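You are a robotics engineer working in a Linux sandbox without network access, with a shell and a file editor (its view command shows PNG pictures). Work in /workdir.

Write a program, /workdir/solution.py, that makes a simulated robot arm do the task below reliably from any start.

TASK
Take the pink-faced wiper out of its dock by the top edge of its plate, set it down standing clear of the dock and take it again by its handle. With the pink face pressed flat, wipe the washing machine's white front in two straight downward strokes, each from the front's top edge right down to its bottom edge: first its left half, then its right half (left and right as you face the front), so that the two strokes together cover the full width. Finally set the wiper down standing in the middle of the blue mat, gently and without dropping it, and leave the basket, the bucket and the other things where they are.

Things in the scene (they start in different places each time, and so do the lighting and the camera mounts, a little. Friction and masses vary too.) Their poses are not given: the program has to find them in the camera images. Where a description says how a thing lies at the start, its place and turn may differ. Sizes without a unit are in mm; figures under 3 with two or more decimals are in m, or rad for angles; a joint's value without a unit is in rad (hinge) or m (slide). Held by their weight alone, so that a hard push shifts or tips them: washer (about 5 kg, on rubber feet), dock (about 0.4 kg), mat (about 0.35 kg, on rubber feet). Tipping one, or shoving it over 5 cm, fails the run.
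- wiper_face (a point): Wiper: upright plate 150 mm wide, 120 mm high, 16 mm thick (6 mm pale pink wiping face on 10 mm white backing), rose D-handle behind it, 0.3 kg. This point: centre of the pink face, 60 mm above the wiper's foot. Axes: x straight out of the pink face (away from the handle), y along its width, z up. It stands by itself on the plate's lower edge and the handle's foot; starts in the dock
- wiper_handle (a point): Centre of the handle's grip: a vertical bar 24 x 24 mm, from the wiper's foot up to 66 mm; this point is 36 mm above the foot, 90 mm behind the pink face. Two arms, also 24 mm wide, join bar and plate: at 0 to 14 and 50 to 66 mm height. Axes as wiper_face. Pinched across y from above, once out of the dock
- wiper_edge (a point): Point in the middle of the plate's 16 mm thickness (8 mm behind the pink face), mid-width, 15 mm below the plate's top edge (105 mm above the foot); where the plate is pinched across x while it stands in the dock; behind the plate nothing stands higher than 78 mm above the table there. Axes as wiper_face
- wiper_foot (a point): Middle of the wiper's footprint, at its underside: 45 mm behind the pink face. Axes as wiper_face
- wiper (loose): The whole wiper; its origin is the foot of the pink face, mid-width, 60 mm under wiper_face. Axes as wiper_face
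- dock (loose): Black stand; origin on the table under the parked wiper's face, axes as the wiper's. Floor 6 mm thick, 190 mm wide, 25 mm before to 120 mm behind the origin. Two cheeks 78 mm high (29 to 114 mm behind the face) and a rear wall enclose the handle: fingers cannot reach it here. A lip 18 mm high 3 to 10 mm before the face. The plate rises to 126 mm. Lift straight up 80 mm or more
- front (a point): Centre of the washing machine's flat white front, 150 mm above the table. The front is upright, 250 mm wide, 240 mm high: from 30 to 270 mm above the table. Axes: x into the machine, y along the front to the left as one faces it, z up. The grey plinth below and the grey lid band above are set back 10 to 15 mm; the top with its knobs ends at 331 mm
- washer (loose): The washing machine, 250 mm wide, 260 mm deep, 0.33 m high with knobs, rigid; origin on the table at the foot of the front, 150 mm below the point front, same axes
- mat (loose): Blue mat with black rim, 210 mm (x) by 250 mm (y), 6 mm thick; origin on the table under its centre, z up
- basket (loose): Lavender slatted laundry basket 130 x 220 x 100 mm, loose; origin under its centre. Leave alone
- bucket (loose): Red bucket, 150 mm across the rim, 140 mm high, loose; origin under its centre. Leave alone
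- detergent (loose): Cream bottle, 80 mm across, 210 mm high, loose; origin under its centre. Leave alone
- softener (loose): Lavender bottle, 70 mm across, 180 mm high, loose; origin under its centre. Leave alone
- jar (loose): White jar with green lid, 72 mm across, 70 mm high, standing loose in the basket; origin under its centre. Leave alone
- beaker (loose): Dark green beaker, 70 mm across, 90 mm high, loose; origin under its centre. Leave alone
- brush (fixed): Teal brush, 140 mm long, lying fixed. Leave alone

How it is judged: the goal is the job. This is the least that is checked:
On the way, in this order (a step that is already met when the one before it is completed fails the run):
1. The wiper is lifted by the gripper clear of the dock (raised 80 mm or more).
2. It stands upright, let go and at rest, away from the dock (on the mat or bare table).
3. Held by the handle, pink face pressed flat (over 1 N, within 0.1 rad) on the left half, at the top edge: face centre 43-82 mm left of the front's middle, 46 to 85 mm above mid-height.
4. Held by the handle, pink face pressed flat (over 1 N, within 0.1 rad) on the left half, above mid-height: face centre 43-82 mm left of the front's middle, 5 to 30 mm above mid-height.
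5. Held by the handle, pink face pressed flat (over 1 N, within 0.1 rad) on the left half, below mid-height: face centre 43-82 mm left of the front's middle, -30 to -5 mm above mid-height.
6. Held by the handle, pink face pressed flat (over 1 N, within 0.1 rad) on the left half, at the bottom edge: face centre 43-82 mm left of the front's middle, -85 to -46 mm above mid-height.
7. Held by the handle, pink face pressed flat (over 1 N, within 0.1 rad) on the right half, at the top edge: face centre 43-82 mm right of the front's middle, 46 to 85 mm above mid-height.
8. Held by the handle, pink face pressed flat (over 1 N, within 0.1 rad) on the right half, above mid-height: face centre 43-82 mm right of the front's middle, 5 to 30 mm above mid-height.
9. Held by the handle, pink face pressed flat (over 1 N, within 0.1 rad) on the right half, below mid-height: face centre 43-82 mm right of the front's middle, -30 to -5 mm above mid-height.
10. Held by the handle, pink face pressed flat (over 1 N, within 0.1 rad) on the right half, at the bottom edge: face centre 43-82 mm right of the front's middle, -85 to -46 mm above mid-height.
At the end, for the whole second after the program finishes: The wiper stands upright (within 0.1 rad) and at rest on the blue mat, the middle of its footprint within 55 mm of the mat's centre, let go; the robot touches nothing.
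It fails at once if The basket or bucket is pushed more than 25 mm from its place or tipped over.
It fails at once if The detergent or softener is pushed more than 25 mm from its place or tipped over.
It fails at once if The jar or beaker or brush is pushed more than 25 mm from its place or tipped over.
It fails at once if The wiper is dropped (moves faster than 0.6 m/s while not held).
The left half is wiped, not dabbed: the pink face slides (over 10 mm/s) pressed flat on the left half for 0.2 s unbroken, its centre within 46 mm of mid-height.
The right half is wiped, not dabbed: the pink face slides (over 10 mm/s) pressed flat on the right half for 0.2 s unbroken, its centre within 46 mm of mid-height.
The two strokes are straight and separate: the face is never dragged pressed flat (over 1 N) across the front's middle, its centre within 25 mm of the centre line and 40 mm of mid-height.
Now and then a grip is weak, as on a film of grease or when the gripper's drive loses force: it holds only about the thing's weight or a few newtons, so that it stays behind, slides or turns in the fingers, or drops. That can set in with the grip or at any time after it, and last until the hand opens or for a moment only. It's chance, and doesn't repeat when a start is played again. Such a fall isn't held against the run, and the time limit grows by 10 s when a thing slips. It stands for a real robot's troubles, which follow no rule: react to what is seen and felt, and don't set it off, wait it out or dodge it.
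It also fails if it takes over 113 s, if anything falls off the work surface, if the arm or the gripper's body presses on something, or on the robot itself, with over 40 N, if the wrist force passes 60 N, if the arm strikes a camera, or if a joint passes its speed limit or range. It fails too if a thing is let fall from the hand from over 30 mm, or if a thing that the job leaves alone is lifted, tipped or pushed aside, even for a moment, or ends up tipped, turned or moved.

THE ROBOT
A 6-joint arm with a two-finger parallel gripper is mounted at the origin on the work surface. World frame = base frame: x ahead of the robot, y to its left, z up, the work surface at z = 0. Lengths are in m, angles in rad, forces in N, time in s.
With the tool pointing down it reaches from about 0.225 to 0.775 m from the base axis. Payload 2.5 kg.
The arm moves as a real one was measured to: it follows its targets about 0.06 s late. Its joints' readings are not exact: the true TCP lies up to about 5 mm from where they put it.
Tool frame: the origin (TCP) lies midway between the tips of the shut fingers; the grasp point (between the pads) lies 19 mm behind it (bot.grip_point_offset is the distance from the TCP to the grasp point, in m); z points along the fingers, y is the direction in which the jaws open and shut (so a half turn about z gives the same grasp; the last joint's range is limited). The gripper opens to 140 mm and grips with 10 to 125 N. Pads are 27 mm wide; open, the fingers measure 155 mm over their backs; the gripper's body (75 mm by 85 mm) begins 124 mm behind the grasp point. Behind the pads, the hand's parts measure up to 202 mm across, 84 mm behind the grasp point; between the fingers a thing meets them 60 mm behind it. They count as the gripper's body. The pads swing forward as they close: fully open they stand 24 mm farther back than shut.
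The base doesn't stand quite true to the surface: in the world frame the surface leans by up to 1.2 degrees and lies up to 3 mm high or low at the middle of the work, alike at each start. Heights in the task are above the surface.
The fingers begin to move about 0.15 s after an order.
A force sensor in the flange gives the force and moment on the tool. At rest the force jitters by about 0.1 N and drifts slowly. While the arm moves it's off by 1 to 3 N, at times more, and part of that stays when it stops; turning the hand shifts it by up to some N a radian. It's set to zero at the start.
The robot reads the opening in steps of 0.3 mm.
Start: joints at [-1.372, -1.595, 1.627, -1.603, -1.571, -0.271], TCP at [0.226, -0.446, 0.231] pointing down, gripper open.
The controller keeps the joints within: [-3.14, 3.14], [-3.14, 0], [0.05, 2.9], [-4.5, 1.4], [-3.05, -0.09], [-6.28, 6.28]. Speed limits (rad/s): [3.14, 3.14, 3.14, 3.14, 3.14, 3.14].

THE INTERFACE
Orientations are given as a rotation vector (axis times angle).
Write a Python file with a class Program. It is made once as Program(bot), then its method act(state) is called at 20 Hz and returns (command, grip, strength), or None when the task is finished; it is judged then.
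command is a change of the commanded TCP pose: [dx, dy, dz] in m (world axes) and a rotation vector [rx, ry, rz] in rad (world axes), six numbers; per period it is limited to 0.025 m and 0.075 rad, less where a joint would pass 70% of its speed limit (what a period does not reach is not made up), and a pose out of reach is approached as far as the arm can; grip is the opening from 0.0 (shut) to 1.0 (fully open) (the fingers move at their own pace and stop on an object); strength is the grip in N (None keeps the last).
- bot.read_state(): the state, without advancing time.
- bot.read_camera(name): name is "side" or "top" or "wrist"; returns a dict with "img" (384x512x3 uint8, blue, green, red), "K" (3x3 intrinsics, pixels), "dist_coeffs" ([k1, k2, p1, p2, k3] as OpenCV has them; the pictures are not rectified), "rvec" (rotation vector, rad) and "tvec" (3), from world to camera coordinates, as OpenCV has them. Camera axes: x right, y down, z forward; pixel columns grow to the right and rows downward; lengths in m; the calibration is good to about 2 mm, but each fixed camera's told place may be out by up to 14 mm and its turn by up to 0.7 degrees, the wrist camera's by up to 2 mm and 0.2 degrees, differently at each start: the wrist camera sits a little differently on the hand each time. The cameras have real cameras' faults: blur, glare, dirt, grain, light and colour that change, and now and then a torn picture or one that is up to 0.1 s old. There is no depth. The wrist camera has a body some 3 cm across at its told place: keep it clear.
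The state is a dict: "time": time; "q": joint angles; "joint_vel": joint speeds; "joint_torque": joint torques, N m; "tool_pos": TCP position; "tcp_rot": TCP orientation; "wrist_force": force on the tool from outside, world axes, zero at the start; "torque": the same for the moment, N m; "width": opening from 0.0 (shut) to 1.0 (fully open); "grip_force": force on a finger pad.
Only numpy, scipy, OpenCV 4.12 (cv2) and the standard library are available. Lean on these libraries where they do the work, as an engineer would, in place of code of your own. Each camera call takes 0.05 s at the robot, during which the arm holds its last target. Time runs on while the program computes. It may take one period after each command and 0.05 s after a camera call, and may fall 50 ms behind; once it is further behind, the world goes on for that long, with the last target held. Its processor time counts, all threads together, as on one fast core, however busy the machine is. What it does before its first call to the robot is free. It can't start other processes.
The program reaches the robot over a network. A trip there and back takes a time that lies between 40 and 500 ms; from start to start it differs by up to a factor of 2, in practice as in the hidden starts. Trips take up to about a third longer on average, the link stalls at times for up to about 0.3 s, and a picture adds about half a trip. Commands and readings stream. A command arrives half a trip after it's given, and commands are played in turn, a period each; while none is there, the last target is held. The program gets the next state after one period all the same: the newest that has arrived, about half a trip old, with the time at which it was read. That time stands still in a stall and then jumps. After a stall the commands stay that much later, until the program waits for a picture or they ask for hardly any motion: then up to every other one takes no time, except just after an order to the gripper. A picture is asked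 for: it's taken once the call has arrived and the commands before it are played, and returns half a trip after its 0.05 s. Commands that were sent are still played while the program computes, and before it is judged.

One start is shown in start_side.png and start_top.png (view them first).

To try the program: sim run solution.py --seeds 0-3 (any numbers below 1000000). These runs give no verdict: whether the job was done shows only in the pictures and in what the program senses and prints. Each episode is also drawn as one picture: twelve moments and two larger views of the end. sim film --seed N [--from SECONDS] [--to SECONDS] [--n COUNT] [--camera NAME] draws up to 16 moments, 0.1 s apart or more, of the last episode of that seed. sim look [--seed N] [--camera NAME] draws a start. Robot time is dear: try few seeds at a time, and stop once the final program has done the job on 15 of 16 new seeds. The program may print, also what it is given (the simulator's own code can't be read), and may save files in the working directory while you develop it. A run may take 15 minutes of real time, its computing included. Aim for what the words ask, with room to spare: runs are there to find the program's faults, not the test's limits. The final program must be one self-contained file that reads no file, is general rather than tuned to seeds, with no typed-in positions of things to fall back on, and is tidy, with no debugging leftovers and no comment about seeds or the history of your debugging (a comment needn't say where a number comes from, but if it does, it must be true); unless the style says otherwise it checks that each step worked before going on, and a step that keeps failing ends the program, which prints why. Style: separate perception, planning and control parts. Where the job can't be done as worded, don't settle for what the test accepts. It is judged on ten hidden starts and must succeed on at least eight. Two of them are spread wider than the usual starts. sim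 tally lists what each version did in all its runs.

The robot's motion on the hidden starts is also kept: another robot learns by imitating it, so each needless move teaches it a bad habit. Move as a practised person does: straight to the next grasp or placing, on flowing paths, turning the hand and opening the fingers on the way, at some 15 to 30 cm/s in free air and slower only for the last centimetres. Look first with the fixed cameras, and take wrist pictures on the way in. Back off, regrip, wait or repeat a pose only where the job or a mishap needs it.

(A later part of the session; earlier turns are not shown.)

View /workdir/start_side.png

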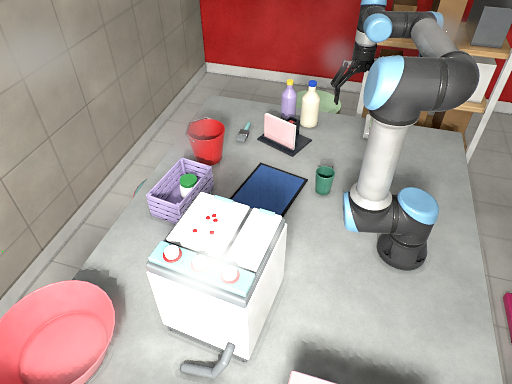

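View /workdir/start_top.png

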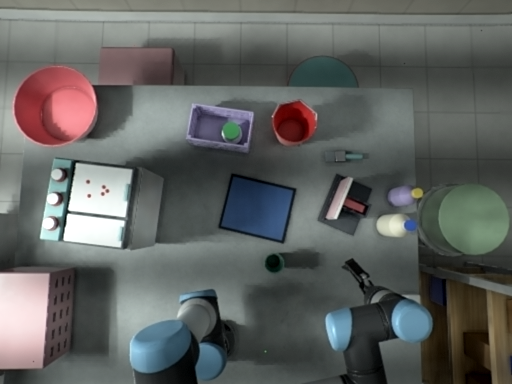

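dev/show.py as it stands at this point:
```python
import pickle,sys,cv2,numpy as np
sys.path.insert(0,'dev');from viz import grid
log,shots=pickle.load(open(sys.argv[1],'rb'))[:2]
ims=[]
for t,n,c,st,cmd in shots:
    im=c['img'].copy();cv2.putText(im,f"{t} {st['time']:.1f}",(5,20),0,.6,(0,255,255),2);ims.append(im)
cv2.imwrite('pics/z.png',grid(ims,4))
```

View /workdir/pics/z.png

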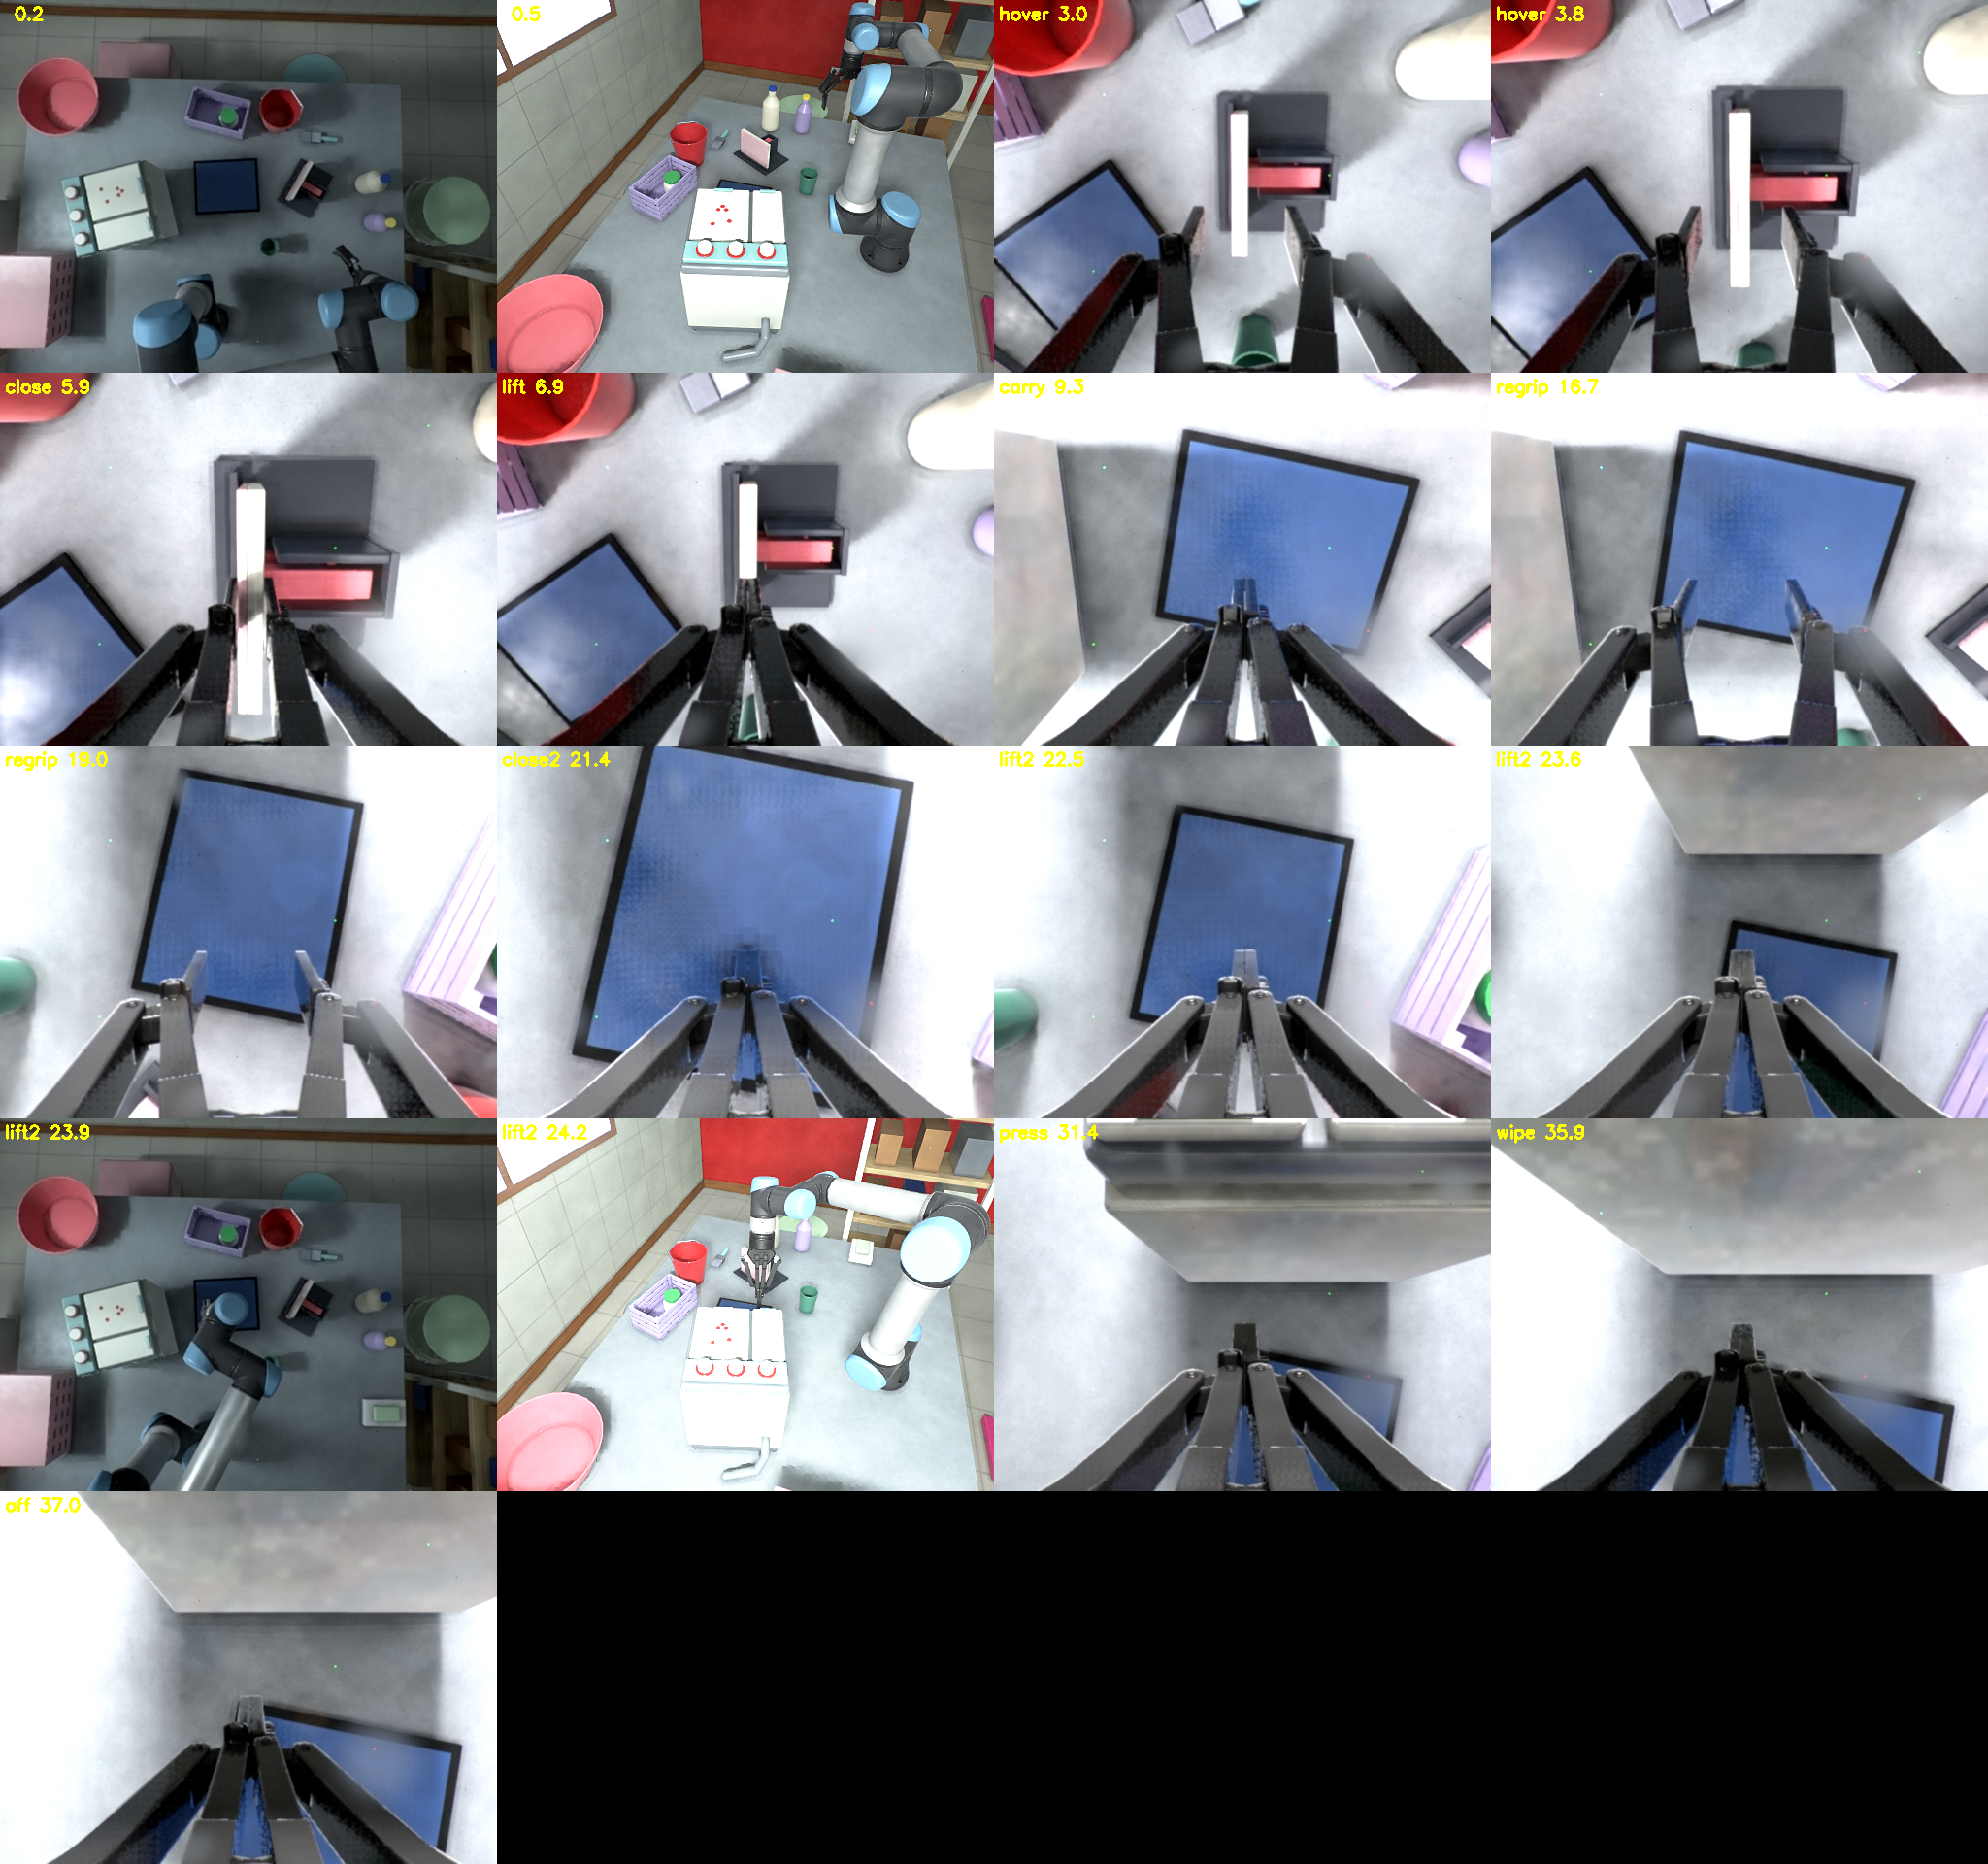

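```bash
cd /workdir; mv data/e8.pkl data/e8a.pkl; time sim run dev/explore.py --seeds 7-8 | tee dev/out.txt; awk '/^seed/{s=$2; sub(":","",s)} /FILE/{print "mv",$2,"data/e" s ".pkl"}' dev/out.txt | sh; python3 dev/show.py data/e7.pkl
```

View /workdir/pics/z.png

```text
seed 7: stopped at 13.61 s: the force at the wrist passed 60 N (13.61 s, 0.21 s of it while the program computed)
  peaks (forces smoothed over 0.04 s; joint_speed as a share of its limit): {'wrist_N': 60.05, 'joint_speed': 0.23}
  printed:
    dock [ 0.46833989 -0.38327957  0.        ] [ 0.46477406 -0.38313997  0.00881805] -0.014410594203970728 0.45247476716537227
seed 8: ran (38.46 s, 0.21 s of it while the program computed)
  peaks (forces smoothed over 0.04 s; joint_speed as a share of its limit): {'wrist_N': 6.73, 'joint_speed': 0.5}
  printed:
    dock [ 0.5371848  -0.32727196  0.        ] [ 0.53658697 -0.32218227  0.00687712] -0.0035876763753663887 0.4956671345817593
    set [ 0.50418652 -0.01228799 -0.00692288] 0.012877118731744245
    wiper [ 0.50638593 -0.00548006 -0.00692588] 0.049918388329150964 0.02879358562904343
    contact [0.0248 0.06   0.16  ]
    FILE data/e4908.pkl
seed 7 drawn, picture: /workdir/pics/film_17_7.png
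seed 8 drawn, picture: /workdir/pics/film_17_8.png
2 run

real	2m14.401s
user	0m0.069s
sys	0m0.028s
Traceback (most recent call last):
  File "/workdir/dev/show.py", line 3, in <module>
    log,shots=pickle.load(open(sys.argv[1],'rb'))[:2]
                          ~~~~^^^^^^^^^^^^^^^^^^
FileNotFoundError: [Errno 2] No such file or directory: 'data/e7.pkl'
```

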